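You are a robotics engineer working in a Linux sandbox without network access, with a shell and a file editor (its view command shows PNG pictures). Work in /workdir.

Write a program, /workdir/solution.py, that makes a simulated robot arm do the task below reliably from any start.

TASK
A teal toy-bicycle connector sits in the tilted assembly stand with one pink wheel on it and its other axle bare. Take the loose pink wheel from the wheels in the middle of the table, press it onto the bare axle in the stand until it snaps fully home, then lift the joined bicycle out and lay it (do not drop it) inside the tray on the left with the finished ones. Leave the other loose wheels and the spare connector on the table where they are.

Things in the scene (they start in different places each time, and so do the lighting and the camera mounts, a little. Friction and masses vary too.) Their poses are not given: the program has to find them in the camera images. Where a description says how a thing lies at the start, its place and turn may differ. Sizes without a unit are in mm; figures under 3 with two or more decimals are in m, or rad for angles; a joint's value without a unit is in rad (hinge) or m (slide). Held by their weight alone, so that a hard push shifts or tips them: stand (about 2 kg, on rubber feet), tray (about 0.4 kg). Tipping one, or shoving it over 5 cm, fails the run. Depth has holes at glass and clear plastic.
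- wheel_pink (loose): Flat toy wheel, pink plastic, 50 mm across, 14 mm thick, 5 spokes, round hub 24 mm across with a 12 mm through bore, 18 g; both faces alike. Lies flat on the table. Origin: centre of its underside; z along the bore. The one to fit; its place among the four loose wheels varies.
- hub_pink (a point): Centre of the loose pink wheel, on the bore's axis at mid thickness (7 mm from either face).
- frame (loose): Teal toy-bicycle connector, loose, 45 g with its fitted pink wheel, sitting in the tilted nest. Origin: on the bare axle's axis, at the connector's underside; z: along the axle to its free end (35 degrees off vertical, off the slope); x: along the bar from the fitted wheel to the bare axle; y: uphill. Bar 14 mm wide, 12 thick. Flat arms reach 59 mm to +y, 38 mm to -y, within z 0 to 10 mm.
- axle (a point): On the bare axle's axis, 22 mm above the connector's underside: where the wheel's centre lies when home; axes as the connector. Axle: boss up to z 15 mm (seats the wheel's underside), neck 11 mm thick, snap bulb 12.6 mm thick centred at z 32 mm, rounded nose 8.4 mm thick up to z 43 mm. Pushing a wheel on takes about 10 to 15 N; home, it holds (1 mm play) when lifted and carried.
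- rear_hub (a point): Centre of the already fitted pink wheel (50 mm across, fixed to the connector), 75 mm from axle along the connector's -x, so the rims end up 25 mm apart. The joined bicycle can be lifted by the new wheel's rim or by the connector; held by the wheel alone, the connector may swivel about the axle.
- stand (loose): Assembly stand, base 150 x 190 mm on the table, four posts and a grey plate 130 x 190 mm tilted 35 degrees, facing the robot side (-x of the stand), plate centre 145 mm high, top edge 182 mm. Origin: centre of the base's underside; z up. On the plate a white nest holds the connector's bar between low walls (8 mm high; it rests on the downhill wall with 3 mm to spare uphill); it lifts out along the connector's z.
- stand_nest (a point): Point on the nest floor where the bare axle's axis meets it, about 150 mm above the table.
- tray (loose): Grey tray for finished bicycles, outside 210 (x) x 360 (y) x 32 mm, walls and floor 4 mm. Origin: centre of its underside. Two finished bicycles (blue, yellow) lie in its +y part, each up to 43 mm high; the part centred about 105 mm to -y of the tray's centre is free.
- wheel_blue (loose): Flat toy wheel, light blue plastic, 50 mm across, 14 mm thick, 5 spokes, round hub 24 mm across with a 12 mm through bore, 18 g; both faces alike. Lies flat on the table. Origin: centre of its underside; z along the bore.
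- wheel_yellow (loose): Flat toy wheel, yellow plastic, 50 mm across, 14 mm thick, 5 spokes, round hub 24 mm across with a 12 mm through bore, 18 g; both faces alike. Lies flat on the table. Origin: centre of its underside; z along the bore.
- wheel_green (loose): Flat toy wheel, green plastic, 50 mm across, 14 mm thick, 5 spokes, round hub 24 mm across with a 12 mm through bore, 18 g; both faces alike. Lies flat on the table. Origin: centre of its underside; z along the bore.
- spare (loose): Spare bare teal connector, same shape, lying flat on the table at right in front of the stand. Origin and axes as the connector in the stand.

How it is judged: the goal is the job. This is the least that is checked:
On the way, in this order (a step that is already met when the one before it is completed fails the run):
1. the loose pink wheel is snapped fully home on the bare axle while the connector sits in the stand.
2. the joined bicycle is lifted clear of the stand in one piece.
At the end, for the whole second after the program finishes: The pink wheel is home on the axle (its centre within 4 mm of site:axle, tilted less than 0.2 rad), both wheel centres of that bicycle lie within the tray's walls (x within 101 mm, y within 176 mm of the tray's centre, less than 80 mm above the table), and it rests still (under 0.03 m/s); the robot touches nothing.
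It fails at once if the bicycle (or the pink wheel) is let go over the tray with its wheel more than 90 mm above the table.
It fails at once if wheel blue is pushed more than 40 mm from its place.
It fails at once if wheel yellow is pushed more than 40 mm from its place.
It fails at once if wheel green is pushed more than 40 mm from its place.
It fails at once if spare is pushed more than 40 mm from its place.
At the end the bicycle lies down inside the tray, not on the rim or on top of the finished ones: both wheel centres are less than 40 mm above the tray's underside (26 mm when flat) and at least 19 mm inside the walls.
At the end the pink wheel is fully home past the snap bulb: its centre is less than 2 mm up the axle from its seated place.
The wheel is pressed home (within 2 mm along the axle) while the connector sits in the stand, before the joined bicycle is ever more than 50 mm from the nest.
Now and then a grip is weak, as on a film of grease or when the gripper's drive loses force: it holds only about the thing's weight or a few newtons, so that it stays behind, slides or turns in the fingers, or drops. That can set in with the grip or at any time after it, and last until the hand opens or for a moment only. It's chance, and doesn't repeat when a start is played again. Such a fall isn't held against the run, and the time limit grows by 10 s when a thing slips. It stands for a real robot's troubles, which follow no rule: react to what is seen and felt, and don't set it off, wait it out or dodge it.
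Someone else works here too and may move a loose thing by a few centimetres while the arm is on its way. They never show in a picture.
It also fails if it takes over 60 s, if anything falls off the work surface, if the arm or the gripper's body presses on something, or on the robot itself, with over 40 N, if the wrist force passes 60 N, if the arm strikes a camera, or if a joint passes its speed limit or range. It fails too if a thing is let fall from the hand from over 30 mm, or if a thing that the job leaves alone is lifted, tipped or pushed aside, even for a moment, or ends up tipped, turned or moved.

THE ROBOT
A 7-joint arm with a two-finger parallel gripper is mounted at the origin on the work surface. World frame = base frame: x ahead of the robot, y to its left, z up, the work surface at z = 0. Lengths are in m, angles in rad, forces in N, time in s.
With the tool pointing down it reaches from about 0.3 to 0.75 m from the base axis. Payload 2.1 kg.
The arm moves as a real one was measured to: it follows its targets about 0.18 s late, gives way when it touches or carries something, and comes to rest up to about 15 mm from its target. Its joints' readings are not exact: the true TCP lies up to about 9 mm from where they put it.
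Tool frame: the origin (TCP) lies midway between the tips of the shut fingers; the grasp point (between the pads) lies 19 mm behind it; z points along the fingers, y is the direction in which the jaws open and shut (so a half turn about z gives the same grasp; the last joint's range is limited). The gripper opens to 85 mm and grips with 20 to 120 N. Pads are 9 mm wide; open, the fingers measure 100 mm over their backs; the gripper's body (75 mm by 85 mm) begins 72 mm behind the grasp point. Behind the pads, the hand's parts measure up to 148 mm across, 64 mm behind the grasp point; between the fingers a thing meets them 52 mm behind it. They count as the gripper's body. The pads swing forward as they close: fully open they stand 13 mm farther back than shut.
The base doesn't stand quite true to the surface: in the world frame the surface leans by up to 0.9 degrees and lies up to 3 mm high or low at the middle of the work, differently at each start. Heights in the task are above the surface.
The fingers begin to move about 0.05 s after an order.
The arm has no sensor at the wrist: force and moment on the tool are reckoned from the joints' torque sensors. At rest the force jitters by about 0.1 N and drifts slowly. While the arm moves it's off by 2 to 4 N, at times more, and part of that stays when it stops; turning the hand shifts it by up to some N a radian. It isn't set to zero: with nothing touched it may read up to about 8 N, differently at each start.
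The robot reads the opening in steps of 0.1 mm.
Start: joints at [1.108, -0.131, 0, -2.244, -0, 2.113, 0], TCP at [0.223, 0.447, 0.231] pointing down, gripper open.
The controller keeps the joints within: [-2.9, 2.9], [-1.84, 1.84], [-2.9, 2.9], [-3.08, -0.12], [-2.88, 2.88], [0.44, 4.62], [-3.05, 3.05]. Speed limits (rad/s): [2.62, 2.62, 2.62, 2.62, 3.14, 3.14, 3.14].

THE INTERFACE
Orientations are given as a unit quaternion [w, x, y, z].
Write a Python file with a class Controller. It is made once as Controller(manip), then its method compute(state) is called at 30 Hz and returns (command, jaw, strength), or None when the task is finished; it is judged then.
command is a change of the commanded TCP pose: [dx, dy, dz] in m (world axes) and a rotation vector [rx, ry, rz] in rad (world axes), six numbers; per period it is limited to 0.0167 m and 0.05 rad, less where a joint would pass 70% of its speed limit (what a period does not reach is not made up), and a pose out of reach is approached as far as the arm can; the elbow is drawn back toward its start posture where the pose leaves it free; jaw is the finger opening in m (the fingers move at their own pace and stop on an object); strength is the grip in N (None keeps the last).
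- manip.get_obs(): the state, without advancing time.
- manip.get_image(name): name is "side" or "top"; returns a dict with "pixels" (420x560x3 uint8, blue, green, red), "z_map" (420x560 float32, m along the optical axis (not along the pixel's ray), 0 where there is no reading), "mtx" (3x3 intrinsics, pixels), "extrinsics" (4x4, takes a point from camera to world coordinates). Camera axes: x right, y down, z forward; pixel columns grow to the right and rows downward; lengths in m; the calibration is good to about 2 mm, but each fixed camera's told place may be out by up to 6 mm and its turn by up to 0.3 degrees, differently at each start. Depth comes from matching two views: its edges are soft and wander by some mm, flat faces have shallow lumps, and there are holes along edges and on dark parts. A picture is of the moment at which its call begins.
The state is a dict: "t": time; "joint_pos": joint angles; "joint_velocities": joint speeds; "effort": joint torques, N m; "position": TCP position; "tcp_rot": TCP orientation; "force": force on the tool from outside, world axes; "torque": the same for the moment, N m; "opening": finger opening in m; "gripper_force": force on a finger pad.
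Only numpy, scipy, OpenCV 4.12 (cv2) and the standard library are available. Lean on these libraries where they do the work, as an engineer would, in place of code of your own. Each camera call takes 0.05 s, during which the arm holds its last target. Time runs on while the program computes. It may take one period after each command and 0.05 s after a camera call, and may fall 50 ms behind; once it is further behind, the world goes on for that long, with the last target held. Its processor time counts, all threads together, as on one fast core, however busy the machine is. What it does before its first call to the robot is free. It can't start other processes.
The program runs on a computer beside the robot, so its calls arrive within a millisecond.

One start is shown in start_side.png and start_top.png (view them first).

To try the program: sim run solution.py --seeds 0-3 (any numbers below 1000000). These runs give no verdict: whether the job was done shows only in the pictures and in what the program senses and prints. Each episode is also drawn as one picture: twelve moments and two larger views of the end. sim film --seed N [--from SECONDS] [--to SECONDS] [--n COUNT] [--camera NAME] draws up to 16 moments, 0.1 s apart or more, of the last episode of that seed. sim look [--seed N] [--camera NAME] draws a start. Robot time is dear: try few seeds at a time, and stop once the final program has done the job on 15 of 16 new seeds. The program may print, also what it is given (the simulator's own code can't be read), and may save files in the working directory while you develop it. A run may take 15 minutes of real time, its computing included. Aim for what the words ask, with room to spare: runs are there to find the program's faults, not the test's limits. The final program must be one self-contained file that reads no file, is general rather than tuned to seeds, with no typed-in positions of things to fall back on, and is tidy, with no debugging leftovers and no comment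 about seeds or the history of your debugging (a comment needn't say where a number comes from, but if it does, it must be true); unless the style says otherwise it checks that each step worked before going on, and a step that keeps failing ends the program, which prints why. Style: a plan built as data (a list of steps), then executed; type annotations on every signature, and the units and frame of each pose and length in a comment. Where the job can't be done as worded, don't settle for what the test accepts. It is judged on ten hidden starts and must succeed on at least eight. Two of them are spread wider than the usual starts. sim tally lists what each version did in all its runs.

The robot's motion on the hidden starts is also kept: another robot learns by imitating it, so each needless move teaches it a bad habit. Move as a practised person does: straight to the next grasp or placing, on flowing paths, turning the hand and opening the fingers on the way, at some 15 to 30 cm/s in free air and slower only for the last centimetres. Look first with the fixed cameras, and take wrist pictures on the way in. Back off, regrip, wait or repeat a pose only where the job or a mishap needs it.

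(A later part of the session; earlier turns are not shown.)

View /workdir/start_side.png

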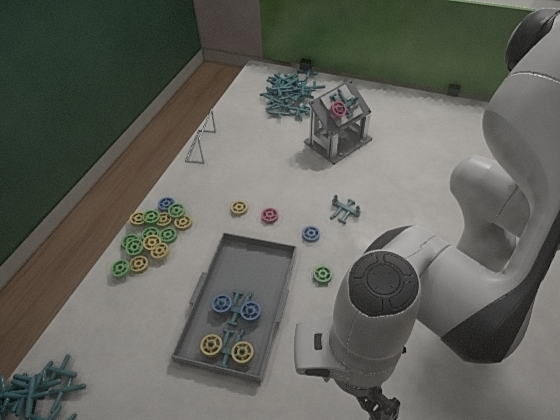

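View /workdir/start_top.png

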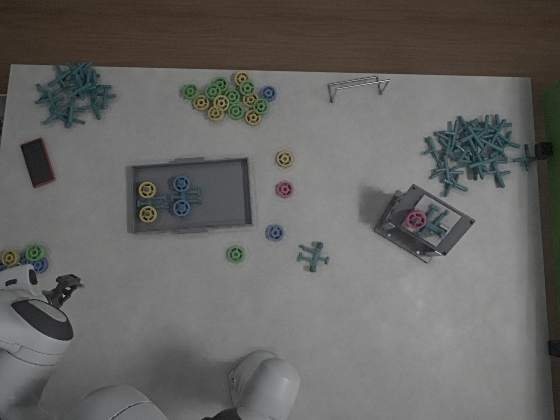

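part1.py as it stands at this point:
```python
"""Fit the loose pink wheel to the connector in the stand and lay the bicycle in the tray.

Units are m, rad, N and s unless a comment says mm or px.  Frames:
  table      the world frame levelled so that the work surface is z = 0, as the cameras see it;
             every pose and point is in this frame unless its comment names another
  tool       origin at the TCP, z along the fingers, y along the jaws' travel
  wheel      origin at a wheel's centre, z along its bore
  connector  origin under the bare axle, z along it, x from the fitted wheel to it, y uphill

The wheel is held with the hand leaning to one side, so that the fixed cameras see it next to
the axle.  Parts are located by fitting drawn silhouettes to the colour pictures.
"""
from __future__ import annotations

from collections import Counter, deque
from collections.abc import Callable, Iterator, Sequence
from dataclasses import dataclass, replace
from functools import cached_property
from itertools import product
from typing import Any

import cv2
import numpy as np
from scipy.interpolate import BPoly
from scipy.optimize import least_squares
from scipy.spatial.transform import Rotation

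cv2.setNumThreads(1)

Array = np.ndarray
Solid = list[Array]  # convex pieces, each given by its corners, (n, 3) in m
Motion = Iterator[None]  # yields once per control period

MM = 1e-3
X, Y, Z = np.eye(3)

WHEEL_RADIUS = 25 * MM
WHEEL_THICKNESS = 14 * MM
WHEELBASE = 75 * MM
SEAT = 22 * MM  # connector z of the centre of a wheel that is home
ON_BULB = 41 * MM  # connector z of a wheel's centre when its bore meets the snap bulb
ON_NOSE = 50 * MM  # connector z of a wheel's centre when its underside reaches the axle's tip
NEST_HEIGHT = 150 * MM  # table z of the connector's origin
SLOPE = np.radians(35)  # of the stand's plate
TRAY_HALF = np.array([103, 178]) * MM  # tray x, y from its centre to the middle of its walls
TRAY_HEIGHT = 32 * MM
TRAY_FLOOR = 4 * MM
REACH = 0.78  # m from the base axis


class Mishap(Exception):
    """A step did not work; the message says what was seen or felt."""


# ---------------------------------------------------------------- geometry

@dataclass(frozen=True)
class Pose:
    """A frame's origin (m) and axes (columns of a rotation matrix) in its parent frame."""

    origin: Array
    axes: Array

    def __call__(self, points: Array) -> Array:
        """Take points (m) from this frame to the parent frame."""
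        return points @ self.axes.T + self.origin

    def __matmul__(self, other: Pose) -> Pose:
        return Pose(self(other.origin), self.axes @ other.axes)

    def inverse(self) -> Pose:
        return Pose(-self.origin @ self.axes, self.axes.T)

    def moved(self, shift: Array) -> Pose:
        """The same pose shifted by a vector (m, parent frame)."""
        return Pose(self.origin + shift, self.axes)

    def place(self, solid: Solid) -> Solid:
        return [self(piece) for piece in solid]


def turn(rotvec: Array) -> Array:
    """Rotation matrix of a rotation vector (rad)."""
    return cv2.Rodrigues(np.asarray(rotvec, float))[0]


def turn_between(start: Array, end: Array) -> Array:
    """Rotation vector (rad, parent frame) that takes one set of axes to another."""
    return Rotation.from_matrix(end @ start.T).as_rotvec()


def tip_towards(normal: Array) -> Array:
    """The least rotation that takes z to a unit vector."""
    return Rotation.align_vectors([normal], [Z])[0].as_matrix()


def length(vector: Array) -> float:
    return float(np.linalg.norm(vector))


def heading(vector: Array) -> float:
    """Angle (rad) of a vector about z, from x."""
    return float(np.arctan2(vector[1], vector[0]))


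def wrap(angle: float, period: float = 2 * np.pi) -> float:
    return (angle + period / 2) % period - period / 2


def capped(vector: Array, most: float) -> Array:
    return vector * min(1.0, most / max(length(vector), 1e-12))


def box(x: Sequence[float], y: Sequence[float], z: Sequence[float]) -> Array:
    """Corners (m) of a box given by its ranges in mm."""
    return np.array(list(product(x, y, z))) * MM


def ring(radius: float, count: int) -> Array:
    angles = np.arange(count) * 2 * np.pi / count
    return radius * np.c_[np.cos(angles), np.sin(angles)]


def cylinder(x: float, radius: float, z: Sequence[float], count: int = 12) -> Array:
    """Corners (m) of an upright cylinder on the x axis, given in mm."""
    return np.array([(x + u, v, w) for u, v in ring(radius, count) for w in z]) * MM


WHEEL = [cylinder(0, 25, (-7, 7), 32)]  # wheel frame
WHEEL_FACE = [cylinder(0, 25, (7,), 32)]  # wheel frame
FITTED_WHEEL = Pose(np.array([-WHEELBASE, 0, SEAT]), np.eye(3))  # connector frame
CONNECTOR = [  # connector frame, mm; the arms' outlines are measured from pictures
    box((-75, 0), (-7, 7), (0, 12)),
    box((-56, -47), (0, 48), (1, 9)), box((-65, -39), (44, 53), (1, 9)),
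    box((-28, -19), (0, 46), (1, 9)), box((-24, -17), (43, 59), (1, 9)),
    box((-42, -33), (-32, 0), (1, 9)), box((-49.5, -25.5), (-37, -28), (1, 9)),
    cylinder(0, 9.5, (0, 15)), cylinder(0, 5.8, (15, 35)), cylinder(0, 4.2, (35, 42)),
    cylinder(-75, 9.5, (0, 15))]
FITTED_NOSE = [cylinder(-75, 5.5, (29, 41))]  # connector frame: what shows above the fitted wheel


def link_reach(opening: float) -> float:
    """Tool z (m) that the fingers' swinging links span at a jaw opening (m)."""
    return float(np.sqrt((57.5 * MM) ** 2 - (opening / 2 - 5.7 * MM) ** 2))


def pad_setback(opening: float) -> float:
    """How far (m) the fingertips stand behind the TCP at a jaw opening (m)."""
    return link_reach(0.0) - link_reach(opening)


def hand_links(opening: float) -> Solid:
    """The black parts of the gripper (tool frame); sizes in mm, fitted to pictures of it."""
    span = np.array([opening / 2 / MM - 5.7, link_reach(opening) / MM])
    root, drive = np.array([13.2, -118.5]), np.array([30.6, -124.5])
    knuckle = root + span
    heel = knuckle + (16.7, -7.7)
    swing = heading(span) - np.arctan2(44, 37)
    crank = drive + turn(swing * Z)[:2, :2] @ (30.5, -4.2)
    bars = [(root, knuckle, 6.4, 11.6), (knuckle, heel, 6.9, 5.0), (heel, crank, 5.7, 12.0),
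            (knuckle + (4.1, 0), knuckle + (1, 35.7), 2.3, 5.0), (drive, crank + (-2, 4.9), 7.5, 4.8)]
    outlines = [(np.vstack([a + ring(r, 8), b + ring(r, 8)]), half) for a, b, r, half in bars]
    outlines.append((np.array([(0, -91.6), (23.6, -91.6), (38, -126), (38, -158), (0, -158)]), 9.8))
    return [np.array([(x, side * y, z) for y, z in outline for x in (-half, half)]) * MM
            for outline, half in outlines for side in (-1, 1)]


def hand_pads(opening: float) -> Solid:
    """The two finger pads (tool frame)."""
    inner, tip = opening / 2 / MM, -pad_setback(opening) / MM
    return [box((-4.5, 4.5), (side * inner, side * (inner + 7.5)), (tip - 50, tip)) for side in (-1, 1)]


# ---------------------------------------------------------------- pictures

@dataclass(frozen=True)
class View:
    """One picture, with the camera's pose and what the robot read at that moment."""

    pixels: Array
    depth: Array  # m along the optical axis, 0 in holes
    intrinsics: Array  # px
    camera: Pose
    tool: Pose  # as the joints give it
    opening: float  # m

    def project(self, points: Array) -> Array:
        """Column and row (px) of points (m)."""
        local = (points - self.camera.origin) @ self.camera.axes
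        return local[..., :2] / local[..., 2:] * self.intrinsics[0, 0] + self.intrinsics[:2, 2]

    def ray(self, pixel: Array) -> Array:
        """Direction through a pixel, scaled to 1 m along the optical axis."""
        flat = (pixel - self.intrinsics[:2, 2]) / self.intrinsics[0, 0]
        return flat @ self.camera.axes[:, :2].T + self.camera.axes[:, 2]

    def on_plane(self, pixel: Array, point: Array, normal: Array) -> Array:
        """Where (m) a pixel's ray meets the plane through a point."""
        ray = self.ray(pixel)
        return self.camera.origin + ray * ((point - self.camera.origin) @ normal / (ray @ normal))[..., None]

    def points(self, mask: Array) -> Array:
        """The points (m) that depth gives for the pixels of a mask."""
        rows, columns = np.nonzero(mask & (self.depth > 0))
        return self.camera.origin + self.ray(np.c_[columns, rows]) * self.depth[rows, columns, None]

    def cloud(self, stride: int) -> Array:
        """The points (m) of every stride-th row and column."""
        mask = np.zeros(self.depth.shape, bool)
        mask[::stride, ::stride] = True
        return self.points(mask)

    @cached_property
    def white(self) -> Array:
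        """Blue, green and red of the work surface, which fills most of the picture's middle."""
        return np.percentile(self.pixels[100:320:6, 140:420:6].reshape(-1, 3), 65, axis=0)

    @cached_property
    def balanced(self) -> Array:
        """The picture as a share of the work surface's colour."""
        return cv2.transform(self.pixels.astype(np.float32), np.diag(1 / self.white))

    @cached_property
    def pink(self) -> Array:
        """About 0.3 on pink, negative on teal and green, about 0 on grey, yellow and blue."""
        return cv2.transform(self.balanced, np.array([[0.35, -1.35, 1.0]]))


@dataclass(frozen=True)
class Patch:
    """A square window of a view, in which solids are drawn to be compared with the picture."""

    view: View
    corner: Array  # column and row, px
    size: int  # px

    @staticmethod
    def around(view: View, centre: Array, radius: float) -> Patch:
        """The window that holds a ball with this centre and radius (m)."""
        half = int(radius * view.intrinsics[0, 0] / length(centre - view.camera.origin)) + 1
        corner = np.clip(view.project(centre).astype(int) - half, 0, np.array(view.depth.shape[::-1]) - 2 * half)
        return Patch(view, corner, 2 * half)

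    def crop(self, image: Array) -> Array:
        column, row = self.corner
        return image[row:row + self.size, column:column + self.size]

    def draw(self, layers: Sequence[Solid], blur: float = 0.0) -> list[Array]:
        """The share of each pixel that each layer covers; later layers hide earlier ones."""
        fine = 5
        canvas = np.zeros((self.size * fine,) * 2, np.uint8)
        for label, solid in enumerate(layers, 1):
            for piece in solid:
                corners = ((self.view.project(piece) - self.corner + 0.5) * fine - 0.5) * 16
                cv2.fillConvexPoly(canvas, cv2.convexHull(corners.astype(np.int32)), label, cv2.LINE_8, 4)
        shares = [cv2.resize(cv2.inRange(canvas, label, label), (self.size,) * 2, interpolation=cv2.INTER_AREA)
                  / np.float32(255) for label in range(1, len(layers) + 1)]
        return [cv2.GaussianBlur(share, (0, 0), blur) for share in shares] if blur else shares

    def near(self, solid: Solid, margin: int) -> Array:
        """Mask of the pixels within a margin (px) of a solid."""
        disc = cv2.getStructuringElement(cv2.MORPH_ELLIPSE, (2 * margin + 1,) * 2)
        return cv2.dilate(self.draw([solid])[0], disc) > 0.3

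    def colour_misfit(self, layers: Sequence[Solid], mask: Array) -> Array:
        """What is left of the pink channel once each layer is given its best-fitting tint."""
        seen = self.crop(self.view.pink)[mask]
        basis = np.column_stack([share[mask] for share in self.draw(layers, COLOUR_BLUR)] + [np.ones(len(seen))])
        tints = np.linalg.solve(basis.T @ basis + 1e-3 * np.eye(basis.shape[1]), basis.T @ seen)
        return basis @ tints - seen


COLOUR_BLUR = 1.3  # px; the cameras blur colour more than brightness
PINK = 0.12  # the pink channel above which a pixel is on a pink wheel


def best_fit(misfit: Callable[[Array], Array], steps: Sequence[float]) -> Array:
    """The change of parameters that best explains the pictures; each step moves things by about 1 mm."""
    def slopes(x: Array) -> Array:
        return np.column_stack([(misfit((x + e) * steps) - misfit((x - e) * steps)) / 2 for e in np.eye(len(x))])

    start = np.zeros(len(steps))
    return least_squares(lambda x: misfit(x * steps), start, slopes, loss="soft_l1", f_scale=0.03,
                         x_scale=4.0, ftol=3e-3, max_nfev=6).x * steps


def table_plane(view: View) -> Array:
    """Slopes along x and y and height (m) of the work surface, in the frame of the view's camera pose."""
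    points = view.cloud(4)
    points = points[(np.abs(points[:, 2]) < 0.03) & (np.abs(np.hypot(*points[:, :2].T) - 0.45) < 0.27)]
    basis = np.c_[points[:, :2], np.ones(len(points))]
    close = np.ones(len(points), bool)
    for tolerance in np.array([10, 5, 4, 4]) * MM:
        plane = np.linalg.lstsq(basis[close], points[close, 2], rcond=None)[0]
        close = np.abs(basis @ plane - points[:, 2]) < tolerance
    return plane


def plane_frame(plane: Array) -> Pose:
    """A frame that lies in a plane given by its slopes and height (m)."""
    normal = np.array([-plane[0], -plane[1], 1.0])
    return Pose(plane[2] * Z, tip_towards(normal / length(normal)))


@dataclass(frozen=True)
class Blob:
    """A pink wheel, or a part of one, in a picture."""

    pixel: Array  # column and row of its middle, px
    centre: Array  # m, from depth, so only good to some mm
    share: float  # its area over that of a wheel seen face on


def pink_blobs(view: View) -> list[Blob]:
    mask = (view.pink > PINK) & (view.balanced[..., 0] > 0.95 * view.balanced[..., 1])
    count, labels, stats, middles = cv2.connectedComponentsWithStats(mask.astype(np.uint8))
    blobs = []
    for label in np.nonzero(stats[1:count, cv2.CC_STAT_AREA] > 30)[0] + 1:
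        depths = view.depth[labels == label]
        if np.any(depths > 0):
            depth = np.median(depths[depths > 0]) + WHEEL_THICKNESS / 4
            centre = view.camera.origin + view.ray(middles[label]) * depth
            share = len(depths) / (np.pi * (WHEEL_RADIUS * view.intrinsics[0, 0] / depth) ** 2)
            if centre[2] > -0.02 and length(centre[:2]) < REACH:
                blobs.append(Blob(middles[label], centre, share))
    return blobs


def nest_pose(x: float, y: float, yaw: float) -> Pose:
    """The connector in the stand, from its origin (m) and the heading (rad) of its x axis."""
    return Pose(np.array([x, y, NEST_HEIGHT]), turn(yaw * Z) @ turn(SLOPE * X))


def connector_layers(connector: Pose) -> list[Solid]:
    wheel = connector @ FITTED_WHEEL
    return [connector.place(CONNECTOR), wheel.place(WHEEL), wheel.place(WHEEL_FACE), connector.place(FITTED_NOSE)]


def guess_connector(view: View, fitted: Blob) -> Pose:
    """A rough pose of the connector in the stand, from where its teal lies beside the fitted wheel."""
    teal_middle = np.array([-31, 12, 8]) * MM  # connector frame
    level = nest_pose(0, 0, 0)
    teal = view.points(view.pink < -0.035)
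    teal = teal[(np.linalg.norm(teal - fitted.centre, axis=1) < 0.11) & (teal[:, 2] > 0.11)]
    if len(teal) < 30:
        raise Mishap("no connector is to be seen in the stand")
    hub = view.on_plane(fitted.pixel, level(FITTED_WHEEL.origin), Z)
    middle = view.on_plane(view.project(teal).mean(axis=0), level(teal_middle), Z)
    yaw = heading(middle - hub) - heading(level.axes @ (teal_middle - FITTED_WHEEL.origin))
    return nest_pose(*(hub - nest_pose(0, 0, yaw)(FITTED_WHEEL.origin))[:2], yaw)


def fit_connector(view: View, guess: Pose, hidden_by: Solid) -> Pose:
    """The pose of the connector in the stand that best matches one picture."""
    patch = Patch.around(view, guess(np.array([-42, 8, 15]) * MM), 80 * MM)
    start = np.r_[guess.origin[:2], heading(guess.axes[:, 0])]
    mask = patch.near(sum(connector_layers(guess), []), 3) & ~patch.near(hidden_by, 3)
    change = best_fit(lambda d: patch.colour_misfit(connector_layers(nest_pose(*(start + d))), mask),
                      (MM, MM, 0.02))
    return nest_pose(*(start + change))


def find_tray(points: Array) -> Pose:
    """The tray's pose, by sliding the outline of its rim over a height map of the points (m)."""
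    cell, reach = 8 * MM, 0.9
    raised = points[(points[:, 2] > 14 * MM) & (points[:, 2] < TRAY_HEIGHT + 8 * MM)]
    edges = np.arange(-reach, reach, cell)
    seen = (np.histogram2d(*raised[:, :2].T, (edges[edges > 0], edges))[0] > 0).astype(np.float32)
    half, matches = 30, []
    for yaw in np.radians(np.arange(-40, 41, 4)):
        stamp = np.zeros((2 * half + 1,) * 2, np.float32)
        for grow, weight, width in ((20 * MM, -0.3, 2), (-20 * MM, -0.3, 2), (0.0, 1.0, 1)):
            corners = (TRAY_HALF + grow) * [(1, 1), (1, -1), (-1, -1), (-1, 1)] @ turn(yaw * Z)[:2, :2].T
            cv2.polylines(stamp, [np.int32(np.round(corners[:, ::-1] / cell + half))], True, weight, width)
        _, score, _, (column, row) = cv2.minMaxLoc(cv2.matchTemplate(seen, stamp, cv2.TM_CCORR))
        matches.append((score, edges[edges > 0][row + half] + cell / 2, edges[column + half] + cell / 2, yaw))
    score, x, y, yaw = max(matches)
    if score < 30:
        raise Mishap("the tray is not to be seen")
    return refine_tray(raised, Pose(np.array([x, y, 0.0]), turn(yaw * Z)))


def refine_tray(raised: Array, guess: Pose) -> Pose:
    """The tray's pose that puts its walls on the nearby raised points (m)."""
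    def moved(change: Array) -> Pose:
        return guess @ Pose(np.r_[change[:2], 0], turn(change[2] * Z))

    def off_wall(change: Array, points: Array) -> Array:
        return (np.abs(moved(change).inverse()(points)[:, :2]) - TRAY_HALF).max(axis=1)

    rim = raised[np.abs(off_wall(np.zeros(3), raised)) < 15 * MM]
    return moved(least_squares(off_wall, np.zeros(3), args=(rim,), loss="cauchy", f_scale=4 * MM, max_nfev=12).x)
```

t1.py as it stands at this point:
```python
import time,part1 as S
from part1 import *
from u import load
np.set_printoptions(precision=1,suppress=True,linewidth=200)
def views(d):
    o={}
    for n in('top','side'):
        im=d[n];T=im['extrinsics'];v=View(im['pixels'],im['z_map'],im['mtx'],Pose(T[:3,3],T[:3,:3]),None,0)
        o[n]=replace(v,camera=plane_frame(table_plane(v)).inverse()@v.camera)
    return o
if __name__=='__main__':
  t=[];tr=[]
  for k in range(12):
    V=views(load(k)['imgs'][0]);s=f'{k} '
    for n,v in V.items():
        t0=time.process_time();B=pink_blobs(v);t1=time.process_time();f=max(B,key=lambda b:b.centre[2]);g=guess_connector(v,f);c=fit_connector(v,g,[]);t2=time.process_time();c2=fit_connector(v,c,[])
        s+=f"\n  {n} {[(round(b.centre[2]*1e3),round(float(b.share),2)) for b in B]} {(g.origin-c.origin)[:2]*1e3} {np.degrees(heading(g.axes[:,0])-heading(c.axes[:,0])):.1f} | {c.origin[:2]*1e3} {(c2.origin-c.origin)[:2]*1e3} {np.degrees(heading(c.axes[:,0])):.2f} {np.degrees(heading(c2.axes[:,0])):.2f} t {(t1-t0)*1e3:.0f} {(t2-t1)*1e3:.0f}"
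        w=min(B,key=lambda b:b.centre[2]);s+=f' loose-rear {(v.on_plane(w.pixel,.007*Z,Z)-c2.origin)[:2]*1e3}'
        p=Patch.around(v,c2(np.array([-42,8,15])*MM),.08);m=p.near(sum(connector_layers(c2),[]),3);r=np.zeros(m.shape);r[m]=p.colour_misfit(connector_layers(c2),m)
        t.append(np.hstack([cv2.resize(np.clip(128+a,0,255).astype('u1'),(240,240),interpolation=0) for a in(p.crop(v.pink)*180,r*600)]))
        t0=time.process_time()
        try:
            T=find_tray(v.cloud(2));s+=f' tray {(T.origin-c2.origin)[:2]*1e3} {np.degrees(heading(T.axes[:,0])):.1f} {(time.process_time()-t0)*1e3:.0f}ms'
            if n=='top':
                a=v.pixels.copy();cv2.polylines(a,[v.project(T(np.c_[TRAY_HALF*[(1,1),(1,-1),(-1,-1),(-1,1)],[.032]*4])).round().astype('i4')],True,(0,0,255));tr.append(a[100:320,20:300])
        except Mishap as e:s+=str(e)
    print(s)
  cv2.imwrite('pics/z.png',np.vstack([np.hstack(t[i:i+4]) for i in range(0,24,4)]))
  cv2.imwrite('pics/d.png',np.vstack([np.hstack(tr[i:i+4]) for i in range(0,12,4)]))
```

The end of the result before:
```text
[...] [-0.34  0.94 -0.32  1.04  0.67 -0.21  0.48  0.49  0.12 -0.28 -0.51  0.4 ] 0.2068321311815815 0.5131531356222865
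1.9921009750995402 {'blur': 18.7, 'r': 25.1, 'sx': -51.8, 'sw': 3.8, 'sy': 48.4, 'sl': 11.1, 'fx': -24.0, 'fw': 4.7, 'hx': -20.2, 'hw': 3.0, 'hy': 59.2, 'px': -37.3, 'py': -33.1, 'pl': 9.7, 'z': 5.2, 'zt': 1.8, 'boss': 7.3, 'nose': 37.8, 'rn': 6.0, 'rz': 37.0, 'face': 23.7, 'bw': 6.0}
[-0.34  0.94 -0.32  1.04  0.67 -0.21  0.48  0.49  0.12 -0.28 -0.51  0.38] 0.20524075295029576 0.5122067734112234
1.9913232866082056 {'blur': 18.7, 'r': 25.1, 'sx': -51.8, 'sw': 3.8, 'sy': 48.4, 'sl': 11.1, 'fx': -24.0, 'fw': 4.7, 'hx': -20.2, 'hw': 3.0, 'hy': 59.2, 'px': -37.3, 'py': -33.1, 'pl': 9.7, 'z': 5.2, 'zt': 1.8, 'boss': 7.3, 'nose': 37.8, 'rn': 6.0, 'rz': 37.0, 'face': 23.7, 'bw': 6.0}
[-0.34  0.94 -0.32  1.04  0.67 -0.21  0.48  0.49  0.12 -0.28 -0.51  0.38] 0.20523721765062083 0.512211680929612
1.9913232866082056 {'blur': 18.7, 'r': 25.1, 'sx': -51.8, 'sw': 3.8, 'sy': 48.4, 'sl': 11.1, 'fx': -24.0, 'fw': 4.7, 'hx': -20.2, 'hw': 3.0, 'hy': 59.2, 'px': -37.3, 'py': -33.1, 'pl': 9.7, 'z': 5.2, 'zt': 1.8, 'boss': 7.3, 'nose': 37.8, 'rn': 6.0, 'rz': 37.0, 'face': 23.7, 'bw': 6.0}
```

```bash
cd /workdir; python3 - <<'E'
s=open('part1.py').read()
a=s.index("CONNECTOR = [");b=s.index("def link_reach")
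s=s[:a]+'''CONNECTOR = [  # connector frame, mm; sizes fitted to pictures of it
    box((-75, 0), (-6, 6), (0, 12)),
    box((-55.6, -48), (0, 48), (3.4, 7)), box((-63, -40.7), (44.6, 52.2), (3.4, 7)),
    box((-28.7, -19.3), (0, 46), (3.4, 7)), box((-23.2, -17.2), (43, 59), (3.4, 7)),
    box((-41.1, -33.5), (-33, 0), (3.4, 7)), box((-47, -27.6), (-37, -29.3), (3.4, 7)),
    cylinder(0, 7.3, (0, 15)), cylinder(0, 5.8, (15, 35)), cylinder(0, 4.2, (35, 38)),
    cylinder(-75, 7.3, (0, 15))]
FITTED_NOSE = [cylinder(-75, 6, (29, 37))]  # connector frame: what shows above the fitted wheel


'''+s[b:]
s=s.replace("COLOUR_BLUR = 1.3","COLOUR_BLUR = 1.85").replace("WHEEL_FACE = [cylinder(0, 25,","WHEEL_FACE = [cylinder(0, 23.7,")
s+='''

def hand_shift(view: View, tool: Pose) -> Array | None:
    """How far (m) across the line of sight the gripper is seen from a pose; None if it doesn't show."""
    search = 8  # px
    middle = tool(-70 * MM * Z)
    patch = Patch.around(view, middle, 0.115)
    dark = cv2.GaussianBlur(np.clip((0.72 - patch.crop(view.balanced).max(axis=2)) / 0.38, 0, 1), (0, 0), 0.7)
    links = tool.place(hand_links(view.opening))
    fingers = [tool(box((-25, 25), (-80, 80), (-100, -25)))]
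    wrist = [tool(cylinder(0, 50, (-300, -160)))]
    mask = patch.near(links, 4) & patch.near(fingers, 1) & ~patch.near(wrist, 1)
    inner = np.s_[search:-search, search:-search]
    drawn, mask = patch.draw([links], 0.8)[0][inner], mask[inner].astype(np.float32)
    misfit = cv2.matchTemplate(dark, drawn, cv2.TM_SQDIFF, mask=mask) / max(mask.sum(), 1)
    least, _, spot, _ = cv2.minMaxLoc(cv2.resize(misfit, None, fx=9, fy=9, interpolation=cv2.INTER_LANCZOS4))
    pixels = (np.array(spot) + 0.5) / 9 - 0.5 - search
    if least > 0.09 or np.abs(pixels).max() > search - 1:
        return None
    sight = middle - view.camera.origin
    return view.on_plane(view.project(middle) + pixels, middle, sight) - middle
'''
open('part1.py','w').write(s)
E
cat > t4.py <<'E'
from t1 import *
import pickle
log,shots=pickle.load(open('ex1.pkl','rb'))
def mk(im):
    T=im['extrinsics'];st=im['st'];return View(im['pixels'],im['z_map'],im['mtx'],Pose(T[:3,3],T[:3,:3]),Pose(st['position'],Rotation.from_quat(st['tcp_rot'],scalar_first=True).as_matrix()),st['opening'])
print(table_plane(mk(shots[0]['side']))*1e3)
t=[]
for i in (1,2,3,4,5,6):
    v=mk(shots[i]['side']);t0=time.process_time();d=hand_shift(v,v.tool);print(i,None if d is None else d*1e3,time.process_time()-t0)
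    if d is None:continue
    tool=v.tool.moved(d);p=Patch.around(v,tool(-.07*Z),.115);m=np.zeros(v.depth.shape,bool);p.crop(m)[:]=p.draw([tool.place(hand_links(v.opening))])[0]>.9
    P=tool.inverse()(v.points(m))*1e3;print(m.sum(),len(P))
    a=np.zeros((400,600,3),'u1')
    for q in P:
        if q[2]>-160:cv2.circle(a,(int(100+q[0]*2),int(380+q[2]*2)),1,(255,255,255));cv2.circle(a,(int(400+q[1]*2),int(380+q[2]*2)),1,tuple(int(c) for c in cv2.applyColorMap(np.uint8([[np.clip(128+q[0]*3,0,255)]]),cv2.COLORMAP_TURBO)[0,0]),2)
    cv2.line(a,(100,0),(100,400),(0,0,255));t.append(a)
while len(t)<6:t.append(a*0)
cv2.imwrite('pics/z.png',np.vstack([np.hstack(t[:3]),np.hstack(t[3:])]))
E
python3 t4.py
```

View /workdir/pics/z.png

```text
[-3.8 12.3  2.4]
1 [-1.4  4.7 -3.8] 0.009684762000000013
1307 1071
2 [-0.   4.2 -3.2] 0.011119303999999719
1353 1081
3 [-1.5  3.2 -2.7] 0.00994701599999992
1323 938
4 [-2.   5.6 -4.4] 0.006157749999999851
842 676
5 [-0.1  4.3 -3.2] 0.00835485600000041
1295 1042
6 [ 0.   4.3 -3. ] 0.005893889999999402
1216 1061
```

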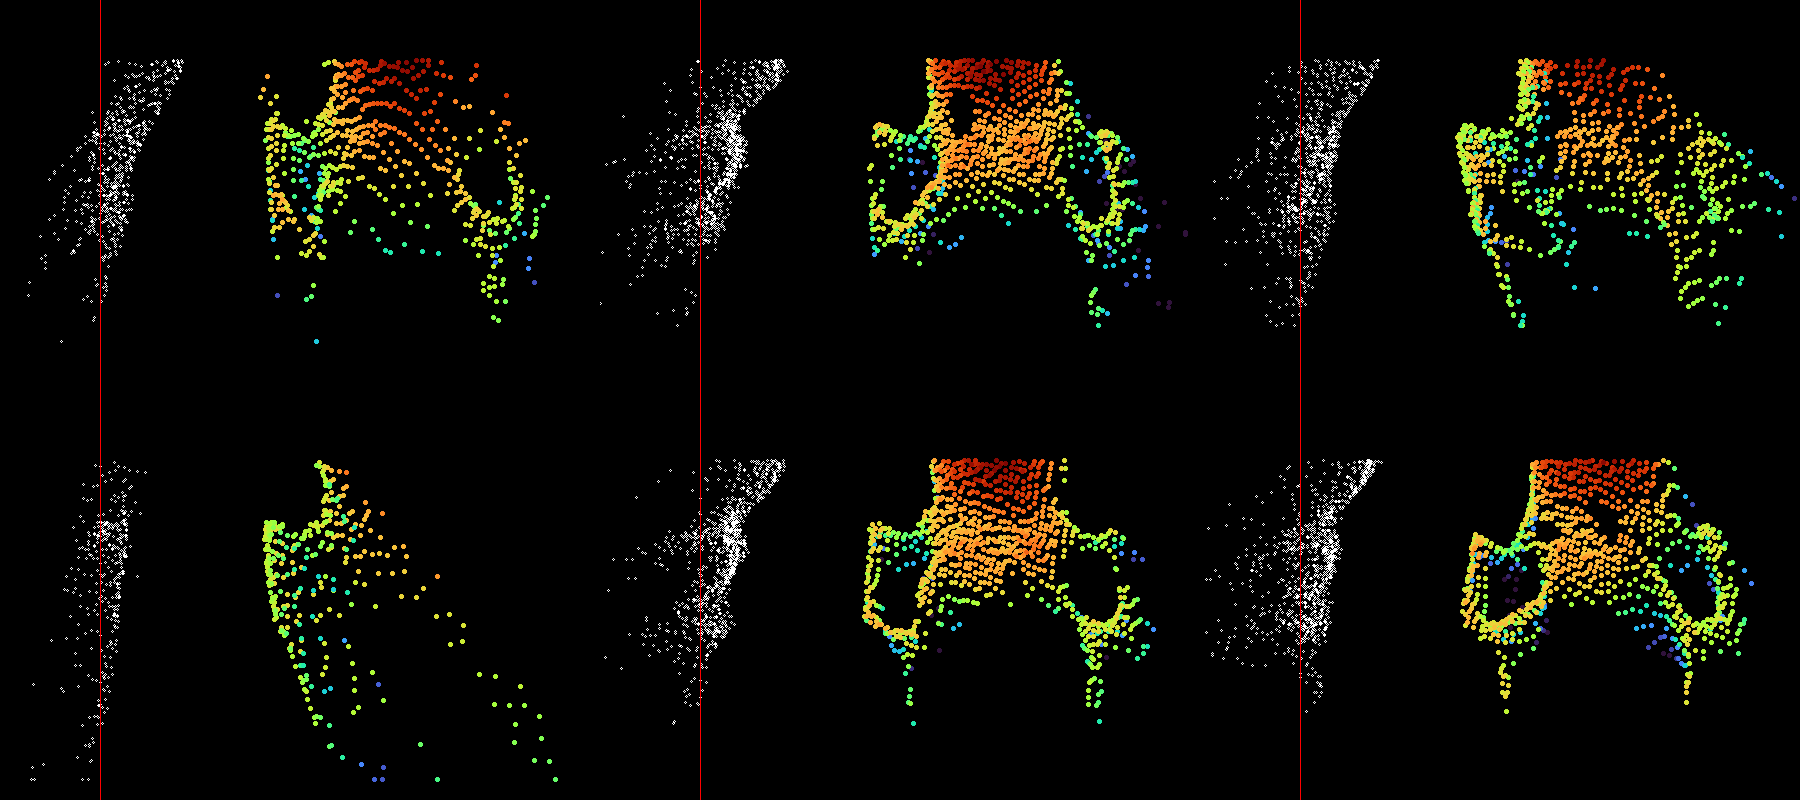

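```bash
cd /workdir; python3 - <<'E'
s=open('part1.py').read()
a=s.index("def pink_blobs");b=s.index("def nest_pose")
s=s[:a]+'''def pink_blobs(view: View) -> list[Blob]:
    """The pink wheels in a picture, the fullest first."""
    mask = (view.pink > PINK) & (view.balanced[..., 0] > 0.95 * view.balanced[..., 1]) & (view.depth > 0)
    rows, columns = np.nonzero(mask)
    points, pixels = view.points(mask), np.c_[columns, rows]
    crowding = cv2.blur(mask.astype(np.float32), (15, 15))[mask]
    left = (points[:, 2] > -0.02) & (np.hypot(*points[:, :2].T) < REACH)
    blobs = []
    while left.any() and crowding[left].max() > 0.25:
        peak = np.argmax(crowding * left)
        radius = WHEEL_RADIUS * view.intrinsics[0, 0] / view.depth[rows[peak], columns[peak]]
        middle = pixels[peak]
        for _ in range(3):
            own = left & (np.linalg.norm(pixels - middle, axis=1) < radius + 3)
            middle = pixels[own].mean(axis=0)
        depth = np.median(view.depth[rows[own], columns[own]])
        blobs.append(Blob(middle, view.camera.origin + view.ray(middle) * depth, own.sum() / (np.pi * radius ** 2)))
        left &= ~own
    return blobs


def nearest_blob(view: View, point: Array, within: float) -> Blob | None:
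    """The mostly unhidden pink wheel that is nearest a point, if there is one within a distance (m)."""
    blobs = [blob for blob in pink_blobs(view) if blob.share > 0.6 and length(blob.centre - point) < within]
    return min(blobs, key=lambda blob: length(blob.centre - point), default=None)


@dataclass(frozen=True)
class Sighting:
    """A wheel's expected pose in one picture, with what stands before and behind it."""

    view: View
    wheel: Pose
    hidden_by: Solid
    backdrop: list[Solid]


def fit_wheel(sightings: Sequence[Sighting], spread: Sequence[float]) -> Pose:
    """The wheel's pose in the frame of its expected pose.

    spread says how far off it may be: along that frame's x, y and z (m), then about its x and y (rad).
    """
    free = np.nonzero(spread)[0]
    patches = [Patch.around(seen.view, seen.wheel.origin, 50 * MM) for seen in sightings]
    masks = [patch.near(seen.wheel.place(WHEEL), 5) & ~patch.near(seen.hidden_by, 2)
             for patch, seen in zip(patches, sightings)]

    def offset(change: Array) -> Pose:
        full = np.zeros(6)
        full[free] = change
        return Pose(full[:3], turn(full[3:]))

    def misfit(change: Array) -> Array:
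        wheels = [seen.wheel @ offset(change) for seen in sightings]
        return np.concatenate(
            [patch.colour_misfit([*seen.backdrop, wheel.place(WHEEL), wheel.place(WHEEL_FACE)], mask)
             for patch, mask, seen, wheel in zip(patches, masks, sightings, wheels)]
            + [0.02 * change / np.take(spread, free)])

    return offset(best_fit(misfit, np.array([MM, MM, MM, 0.08, 0.08])[free]))


'''+s[b:]
a=s.index("    sight = middle - view.camera.origin\n")
s=s[:a]+'''    return view.on_plane(view.project(middle) + pixels, middle, middle - view.camera.origin) - middle


def hand_range(view: View, tool: Pose) -> Array | None:
    """How far (m) along the line of sight depth puts the gripper's palm from a pose; None if it doesn't show."""
    sight = tool(PALM.mean(axis=0)) - view.camera.origin
    facing = -sight @ tool.axes[:, 0] / length(sight)
    mask = cv2.fillConvexPoly(np.zeros(view.depth.shape, np.uint8),
                              cv2.convexHull(np.int32(view.project(tool(PALM)) + 0.5)), 1)
    points = tool.inverse()(view.points(mask > 0))
    if facing < 0.5 or len(points) < 25:
        return None
    distance = (PALM[0, 0] - np.median(points[:, 0])) / facing
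    return sight / length(sight) * distance if abs(distance) < 20 * MM else None


def obstacle_points(view: View) -> Array:
    """Points (m) on the things that stand on the table; low things are told by their colour."""
    coloured = np.ptp(view.balanced[::2, ::2], axis=2) > 0.1
    rows, columns = np.nonzero(coloured)
    low = view.on_plane(2.0 * np.c_[columns, rows], WHEEL_THICKNESS * Z, Z)
    flat = np.abs(view.depth[2 * rows, 2 * columns] - (low - view.camera.origin) @ view.camera.axes[:, 2]) < 0.025
    points = view.cloud(2)
    return np.vstack([low[flat], points[(points[:, 2] > 12 * MM) & (points[:, 2] < 0.21)]])
'''
s=s.replace("def link_reach","PALM = box((14,), (-16, 16), (-128, -108))  # tool frame: a flat face of the gripper's body\n\n\ndef link_reach").replace("fitted wheel\n\n\nPALM","fitted wheel\nPALM")
open('part1.py','w').write(s)
E
cat > part2.py <<'E'


# ---------------------------------------------------------------- the robot

class Robot:
    """Leads the arm to a goal pose and takes pictures, all in the table frame.

    The arm's joints stick, so it stops short of its targets; a trim, learnt from how the readings
    differ from those of an ideal lagging arm, is added to them.
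    """

    LAG = 0.06  # s, each of three stages of the ideal arm
    TRIM_GAIN = np.array([6.0] * 3 + [3.0] * 3)  # 1/s, for position and turn
    TRIM_BOOST = np.array([0.7] * 3 + [0.3] * 3)  # share of the present error that is added at once
    ACCELERATION = 0.6  # m/s^2
    TURN_RATE = 1.1  # rad/s

    def __init__(self, manip: Any) -> None:
        self.manip = manip
        self.table = Pose(np.zeros(3), np.eye(3))  # world frame
        self.camera_fix: dict[str, Pose] = {}  # takes each camera's own world frame to the table frame
        self.bias = np.zeros(3)  # m, from the TCP as the joints give it to the TCP as the cameras see it
        self.jaw = 85 * MM
        self.time = 0.0
        self.dt = 0.0
        self.forces: deque[Array] = deque(maxlen=15)
        self.soft = np.zeros((3, 3))  # projects onto the directions in which the arm may give way
        self.velocity = np.zeros(3)  # m/s, of the goal

    def sense(self, state: dict[str, Any]) -> None:
        self.dt, self.time = min(state["t"] - self.time, 0.15), state["t"]
        self.reading = self.read_tool(state)
        self.opening = state["opening"]
        self.force = state["force"] @ self.table.axes
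        self.forces.append(self.force)

    def read_tool(self, state: dict[str, Any]) -> Pose:
        axes = Rotation.from_quat(state["tcp_rot"], scalar_first=True).as_matrix()
        return self.table.inverse() @ Pose(state["position"], axes)

    @property
    def tool(self) -> Pose:
        """The best estimate of where the tool is."""
        return self.reading.moved(self.bias)

    def level(self) -> None:
        """Find the table frame, which each camera sees a little differently, and start from the arm's pose."""
        planes = {name: table_plane(self.look(name)) for name in CAMERAS}
        self.table = plane_frame(np.mean(list(planes.values()), axis=0))
        self.camera_fix = {name: plane_frame(plane).inverse() for name, plane in planes.items()}
        self.sense(self.manip.get_obs())
        self.goal = self.sent = self.aim = self.reading
        self.ideal = [self.reading] * 3
        self.trim = np.zeros(6)

    def look(self, name: str) -> View:
        state = self.manip.get_obs()
        image = self.manip.get_image(name)
        camera = Pose(image["extrinsics"][:3, 3], image["extrinsics"][:3, :3])
        return View(image["pixels"], image["z_map"], image["mtx"],
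                    self.camera_fix[name] @ camera if self.camera_fix else camera,
                    self.read_tool(state), state["opening"])

    def command(self) -> Array:
        """This period's change of the commanded pose (m and rad, world axes)."""
        for _ in range(4):
            blend, lead = 1 - np.exp(-self.dt / 4 / self.LAG), self.aim
            for stage, pose in enumerate(self.ideal):
                self.ideal[stage] = lead = nudged(pose, blend * difference(pose, lead))
        error = difference(self.reading, self.ideal[-1])
        error[:3] -= self.soft @ error[:3]
        self.trim += self.TRIM_GAIN * min(self.dt, 0.07) * error
        push = self.trim + self.TRIM_BOOST * error
        change = difference(self.sent, nudged(self.goal.moved(-self.bias), push))
        change = np.r_[capped(change[:3], 0.0166), capped(change[3:], 0.049)]
        self.sent = nudged(self.sent, change)
        self.aim = nudged(self.sent, -push)
        return (change.reshape(2, 3) @ self.table.axes.T).ravel()

    def ease_off(self) -> None:
        """Stop pushing: take the place where the tool is as the goal."""
        self.goal = Pose(self.tool.origin, self.goal.axes)
        self.aim = self.goal.moved(-self.bias)
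        self.ideal = [self.aim] * 3
        self.velocity = np.zeros(3)

    def resting_force(self) -> Array:
        """What the force (N) has read of late, to tell a new contact from the sensor's offset."""
        return np.median(self.forces, axis=0)

    def wait(self, duration: float) -> Motion:
        end = self.time + duration
        self.velocity = np.zeros(3)
        while self.time < end:
            yield

    def advance(self, velocity: Array) -> None:
        """Move the goal on by one period at a velocity (m/s)."""
        self.velocity = velocity
        self.goal = self.goal.moved(velocity * self.dt)

    def sweep(self, via: Sequence[Array], end: Pose, speed: float, end_speed: float = 0.0,
              turning: tuple[float, float] = (0.0, 0.9)) -> Iterator[float]:
        """Flow along a Bezier curve with control points via (m), yielding the distance (m) left.

        Speeds are in m/s; turning gives the shares of the way between which the hand turns.
        """
        start, pace = self.goal, length(self.velocity)
        onward = [start.origin + 0.3 * self.velocity] if pace > 0.05 else []
        controls = np.array([start.origin, *onward, *via, end.origin])
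        curve = BPoly(controls[:, None], [0, 1])(np.linspace(0, 1, 80))
        travelled = np.r_[0, np.cumsum(np.linalg.norm(np.diff(curve, axis=0), axis=1))]
        total, twist = max(travelled[-1], MM), turn_between(start.axes, end.axes)
        speed = min(speed, self.TURN_RATE * total * np.ptp(turning) / (1.5 * length(twist) + 1e-6))
        done = 0.0
        while done < total:
            braking = np.sqrt(end_speed ** 2 + self.ACCELERATION * (total - done))
            pace = max(min(speed, braking, pace + self.ACCELERATION * self.dt), pace - 2 * self.ACCELERATION * self.dt)
            done = min(done + pace * self.dt, total)
            share = np.interp(done / total, turning, (0, 1))
            place = np.array([np.interp(done, travelled, values) for values in curve.T])
            self.velocity = (place - self.goal.origin) / max(self.dt, 1e-3)
            self.goal = Pose(place, turn(twist * share ** 2 * (3 - 2 * share)) @ start.axes)
            yield total - done
        self.velocity = capped(self.velocity, end_speed)


def difference(start: Pose, end: Pose) -> Array:
    """Shift (m) and rotation vector (rad) from one pose to another, in their parent frame."""
    return np.r_[end.origin - start.origin, turn_between(start.axes, end.axes)]


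def nudged(pose: Pose, change: Array) -> Pose:
    return Pose(pose.origin + change[:3], turn(change[3:]) @ pose.axes)


# ---------------------------------------------------------------- the job

CAMERAS = ("top", "side")
LEAN = np.radians(28)  # of the hand from the held wheel's bore
GRIP_AXES = turn(-LEAN * Y) @ turn(np.pi * X)
GRIP = Pose(MM * Z + 8.3 * MM * GRIP_AXES[:, 2], GRIP_AXES)  # the tool in the frame of the wheel it holds
OPEN = 70 * MM  # jaw opening around a wheel
STRENGTH = 80.0  # N
TRAVEL_SPEED = 0.28  # m/s
CREEP_SPEED = 0.03  # m/s
TOUCH = 3.5  # N
PRESS = 24.0  # N; well above what the snap takes, well below what tips the stand
HAND_BOXES = np.array([  # tool frame, open around a wheel: least and greatest x, |y|, z in mm
    [(-5, 35, -60), (5, 43, -4)], [(-14, 0, -135), (14, 70, -50)],
    [(-45, 0, -200), (45, 45, -91)], [(-65, 0, -400), (90, 90, -190)]]) * MM


def spun(wheel: Pose, angle: float) -> Pose:
    """A wheel's frame turned about its bore (rad)."""
    return Pose(wheel.origin, wheel.axes @ turn(angle * Z))


def clearance(tool: Pose, points: Array) -> float:
    """Least distance (m) from the open hand to some points."""
    local = tool.inverse()(points)
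    local[:, 1] = np.abs(local[:, 1])
    outside = np.maximum(HAND_BOXES[:, 0] - local[:, None], local[:, None] - HAND_BOXES[:, 1]).clip(min=0)
    return float(np.linalg.norm(outside, axis=2).min(initial=1.0))


@dataclass(frozen=True)
class Step:
    name: str
    run: Callable[[], Motion]


class Job:
    """The steps of the job and what is known about the scene."""

    def __init__(self, robot: Robot) -> None:
        self.robot = robot
        self.joined = False
        self.last_look = -1.0

    @property
    def held(self) -> Pose:
        """The pose of the wheel in the hand."""
        return self.robot.tool @ GRIP.inverse()

    def look_due(self, interval: float) -> bool:
        due = self.robot.time - self.last_look > interval
        if due:
            self.last_look = self.robot.time
        return due

    def check_grip(self) -> None:
        if self.robot.opening < 40 * MM:
            raise Mishap("the wheel is not between the fingers")

    def survey(self) -> Motion:
        robot = self.robot
        robot.level()
        views = {name: robot.look(name) for name in CAMERAS}
        poses = {}
        for name, view in views.items():
            fitted = max(pink_blobs(view), key=lambda blob: blob.centre[2])
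            poses[name] = fit_connector(view, fit_connector(view, guess_connector(view, fitted), []), [])
        origin = np.mean([pose.origin for pose in poses.values()], axis=0)
        self.connector = nest_pose(*origin[:2], heading(sum(pose.axes[:, 0] for pose in poses.values())))
        for name, pose in poses.items():
            middle = np.array([-40, 0, 15]) * MM
            shift = self.connector(middle) - pose(middle)
            robot.camera_fix[name] = robot.camera_fix[name].moved(shift)
            views[name] = replace(views[name], camera=views[name].camera.moved(shift))
        self.eyes = [view.camera.origin for view in views.values()]
        top = views["top"]
        self.tray = find_tray(top.cloud(2))
        self.obstacles = obstacle_points(top)
        blob = min(pink_blobs(top), key=lambda blob: blob.centre[2])
        self.wheel = Pose(top.on_plane(blob.pixel, WHEEL_THICKNESS / 2 * Z, Z), np.eye(3))
        self.obstacles = self.obstacles[np.linalg.norm(self.obstacles - self.wheel.origin, axis=1) > 36 * MM]
        yield

    def choose_grasp(self) -> Pose:
        """The wheel's frame, turned so that the hand has room and the side camera sees the fingers."""
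        near = self.obstacles[np.linalg.norm(self.obstacles - self.wheel.origin, axis=1) < 0.3]
        outward = heading(self.wheel.origin)
        options = []
        for angle in np.radians(np.arange(-50, 141, 10)):
            wheel = spun(Pose(self.wheel.origin, np.eye(3)), outward + angle)
            room = clearance(wheel @ GRIP, near)
            options.append((min(room, 14 * MM) - 4 * MM * abs(outward + angle - np.radians(70)), room, wheel))
        _, room, wheel = max(options, key=lambda option: option[0])
        if room < MM:
            raise Mishap("there is no room for the fingers around the wheel")
        return wheel

    def watch_wheel(self) -> float:
        """Find the wheel and the fingers again with the side camera; return how far (m) the wheel has moved."""
        robot = self.robot
        view = robot.look("side")
        for measure, gain in ((hand_shift, 0.8), (hand_range, 0.5)):
            shift = measure(view, view.tool.moved(robot.bias))
            if shift is not None:
                robot.bias = robot.bias + gain * shift
        self.sight = self.wheel.origin - view.camera.origin
        blob = nearest_blob(view, self.wheel.origin, 0.12)
        if blob is None:
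            return 0.0
        tool = view.tool.moved(robot.bias)
        guess = Pose(view.on_plane(blob.pixel, self.wheel.origin, Z), self.wheel.axes)
        hand = tool.place(hand_pads(view.opening) + hand_links(view.opening))
        found = guess @ fit_wheel([Sighting(view, guess, hand, [])], (0.01, 0.01, 0, 0, 0))
        moved, self.wheel = length(found.origin - self.wheel.origin), found
        return moved

    def reach_wheel(self) -> Motion:
        robot = self.robot
        robot.jaw = OPEN
        while True:
            self.wheel = self.choose_grasp()
            above = (self.wheel @ GRIP).moved(30 * MM * Z)
            high = np.r_[above.origin[:2], max(robot.goal.origin[2], above.origin[2] + 0.02)]
            for left in robot.sweep([high], above, TRAVEL_SPEED, 1.5 * CREEP_SPEED, (0, 0.85)):
                yield
                if left < 0.12 and self.look_due(0.25) and self.watch_wheel() > 8 * MM:
                    break
            else:
                return

    def grasp_wheel(self) -> Motion:
        robot = self.robot
        touching = GRIP.origin[2] + WHEEL_THICKNESS / 2 + pad_setback(OPEN) * np.cos(LEAN) - 4.5 * MM * np.sin(LEAN)
        while True:
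            grasp = self.wheel @ GRIP
            height = robot.tool.origin[2] - grasp.origin[2]
            if height < 12 * MM:
                robot.soft = np.outer(Z, Z)
                if (robot.force - robot.resting_force())[2] > TOUCH:
                    break
            if height < -20 * MM:
                raise Mishap("the fingers did not find the table")
            robot.advance(-Z * np.interp(height, (5 * MM, 25 * MM), (CREEP_SPEED, 1.5 * CREEP_SPEED)))
            robot.goal = Pose(np.r_[grasp.origin[:2], robot.goal.origin[2]], grasp.axes)
            yield
            if height > 12 * MM and self.look_due(0.25):
                self.watch_wheel()
        self.touch_error = -touching - height
        robot.bias = robot.bias + self.sight / self.sight[2] * (-touching - height)
        robot.ease_off()
        robot.soft = np.zeros((3, 3))
        robot.goal = grasp
        yield from robot.wait(0.15)
        robot.jaw = 0.0
        yield from robot.wait(0.35)
        self.check_grip()

    def over_axle(self, height: float) -> Pose:
        """The tool's pose that holds the wheel on the axle's line with its centre at a connector z (m)."""
        return spun(self.connector @ Pose(height * Z, np.eye(3)), self.spin) @ GRIP

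    def choose_spin(self) -> float:
        """The turn (rad) of the hand about the axle that hides the wheel least from the cameras."""
        def openness(angle: float) -> float:
            back = -(spun(self.connector, angle) @ GRIP).axes[:, 2]
            apart = [np.arccos(back @ (eye - self.connector.origin) / length(eye - self.connector.origin))
                     for eye in self.eyes]
            return min(*apart, 0.7) + 0.2 * max(apart) - 0.15 * abs(angle - np.pi)
        return max(np.pi + np.radians(np.arange(-40, 41, 10)), key=openness)

    def carry_to_axle(self) -> Motion:
        robot = self.robot
        self.spin = self.choose_spin()
        before = self.over_axle(ON_NOSE + 32 * MM)
        via = [robot.goal.origin + 0.22 * Z, before.origin + 0.08 * self.connector.axes[:, 2]]
        for _ in robot.sweep(via, before, TRAVEL_SPEED, CREEP_SPEED, (0.08, 0.9)):
            yield
            self.check_grip()

    def watch_held_wheel(self) -> float:
        robot = self.robot
        sightings = []
        for name in CAMERAS:
            view = robot.look(name)
            tool = view.tool.moved(robot.bias)
            wheel = tool @ GRIP.inverse()
            if nearest_blob(view, wheel.origin, 25 * MM):
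                hand = tool.place(hand_pads(2 * WHEEL_RADIUS) + hand_links(2 * WHEEL_RADIUS))
                sightings.append(Sighting(view, wheel, hand, connector_layers(self.connector)[:2]))
        if not sightings:
            raise Mishap("the held wheel is not to be seen")
        offset = fit_wheel(sightings, (5 * MM, 5 * MM, 4 * MM, 0, 0))
        shift = sightings[0].wheel.axes @ offset.origin
        robot.bias = robot.bias + shift
        return length(shift)

    def line_up(self) -> Motion:
        robot = self.robot
        height, looks, deadline = ON_NOSE + 32 * MM, 0, robot.time + 5
        while True:
            wheel = self.connector.inverse()(self.held.origin)
            lined_up = looks >= 2 and length(wheel[:2]) < 1.0 * MM
            if lined_up and wheel[2] < ON_NOSE + 9 * MM:
                return
            if robot.time > deadline:
                raise Mishap("the wheel would not line up with the axle")
            floor = ON_NOSE + (0 if lined_up else 4 * MM)
            height -= min(CREEP_SPEED, max(3 * (height - floor), 0)) * robot.dt
            robot.goal = self.over_axle(height)
            yield
            self.check_grip()
            if looks < 2 and self.look_due(0.45):
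                self.watch_held_wheel()
                looks += 1

    def press_home(self) -> Motion:
        robot = self.robot
        axis = self.connector.axes[:, 2]
        rest = robot.resting_force()
        robot.soft = np.outer(axis, axis)
        while True:
            height = self.connector.inverse()(self.held.origin)[2]
            force = robot.force - rest
            push, sideways = force @ axis, force - axis * (force @ axis)
            if push > PRESS or (push > 8 and height > ON_BULB + 4 * MM) or height < SEAT - 4 * MM:
                break
            if height < ON_BULB + 3 * MM:
                robot.soft = np.eye(3)
            robot.advance(-axis * CREEP_SPEED + 2 * MM * (sideways - capped(sideways, 1.5)))
            yield
        self.watch_held_wheel()
        print("pressed", height, self.connector.inverse()(self.held.origin))
        robot.ease_off()
        self.joined = True
        yield from robot.wait(0.15)

    def carry_to_tray(self) -> Motion:
        robot = self.robot
        axis = self.connector.axes[:, 2]
        wheel = self.tray @ Pose(np.array([0, -0.1, 0.09]), turn(Z * 1.0))
        above = wheel @ GRIP
        robot.soft = np.zeros((3, 3))
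        via = [robot.goal.origin + 0.1 * axis, robot.goal.origin + 0.15 * axis, np.r_[above.origin[:2], 0.27]]
        for _ in robot.sweep(via, above, TRAVEL_SPEED, 0, (0.05, 0.5)):
            yield
            self.check_grip()
        yield from robot.wait(0.5)
        robot.look("top"), robot.look("side")

    def plan(self) -> list[Step]:
        return [Step("survey", self.survey), Step("reach", self.reach_wheel), Step("grasp", self.grasp_wheel),
                Step("carry", self.carry_to_axle), Step("line", self.line_up), Step("press", self.press_home),
                Step("tray", self.carry_to_tray)]


class Controller:
    def __init__(self, manip: Any) -> None:
        self.robot = Robot(manip)
        self.job = Job(self.robot)
        self.program = self.execute()

    def execute(self) -> Motion:
        for self.step in self.job.plan():
            try:
                yield from self.step.run()
            except Mishap as mishap:
                print(mishap)
                return

    def compute(self, state: dict[str, Any]) -> tuple[Array, float, float] | None:
        self.robot.sense(state)
        try:
            next(self.program)
        except StopIteration:
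            return None
        return self.robot.command(), self.robot.jaw, STRENGTH
E
cat > devtail.py <<'E'


# ---- development logging wrapper
import pickle as _pk, os as _os, traceback as _tb
_Base=Controller
class _Spy:
    def __init__(s,m,c): s.m=m;s.c=c
    def get_obs(s): s.st=s.m.get_obs();return s.st
    def get_image(s,n):
        im=s.m.get_image(n);r=s.c.robot
        s.c.shots.append(dict(im,name=n,st=s.st,step=s.c.step.name,bias=r.bias.copy(),fix={k:(p.origin,p.axes) for k,p in r.camera_fix.items()}));return im
class Controller(_Base):
    def __init__(s,m):
        s.log=[];s.shots=[];super().__init__(_Spy(m,s))
    def inject(s,state,out): return out
    def compute(s,state):
        try: out=super().compute(state)
        except Exception: _tb.print_exc();print(_tb.format_exc());out=None
        r,j=s.robot,s.job
        P=lambda p:None if p is None else (p.origin.copy(),p.axes.copy())
        if out is not None: out=s.inject(state,out)
        s.log.append(dict(state,step=s.step.name,goal=P(getattr(r,'goal',None)),tool=P(r.tool),ideal=P(r.ideal[-1].moved(r.bias)),bias=r.bias.copy(),trim=r.trim.copy(),F=r.force,conn=P(getattr(j,'connector',None)),wheel=P(getattr(j,'wheel',None)),tray=P(getattr(j,'tray',None)),table=P(r.table),jaw=r.jaw))
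        if out is None or (state['t']>57 and not hasattr(s,'dumped')):
            s.dumped=1;_os.makedirs('/workdir/logs',exist_ok=True);k=len(_os.listdir('/workdir/logs'));_pk.dump((s.log,s.shots),open(f'/workdir/logs/{k}.pkl','wb'));print('log',k)
        return out
E
cat > show.py <<'E'
import sys,pickle
from solution import *
np.set_printoptions(precision=1,suppress=True,linewidth=220,sign=' ')
log,shots=pickle.load(open(f'logs/{sys.argv[1]}.pkl','rb'));every=int(sys.argv[2]);steps=sys.argv[3:]
for i,l in enumerate(log):
    if i%every or (steps and not any(s in l['step'] for s in steps)) or l['conn'] is None:continue
    tool=Pose(*l['tool']);C=Pose(*l['conn']);h=(tool@GRIP.inverse()).origin;e=difference(Pose(*l['ideal']),tool)
    loc=np.linalg.norm(h-C.origin)<.12;A=C.axes if loc else np.eye(3)
    print(f"{l['t']:5.2f} {l['step'][:14]:14s}",'C' if loc else 'T',(C.inverse()(h) if loc else h)*1e3,'err',e[:3]@A*1e3,np.degrees(e[3:]@A),'F',l['F']@A,'bias',l['bias']@A*1e3,f"op {l['opening']*1e3:.1f} g {l['gripper_force']:.0f}")
E
cat part1.py part2.py > solution.py; cat solution.py devtail.py > dev.py; sim run dev.py --seeds 0; python3 show.py 0 4 reach carry tray;python3 show.py 0 1 grasp line press
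```

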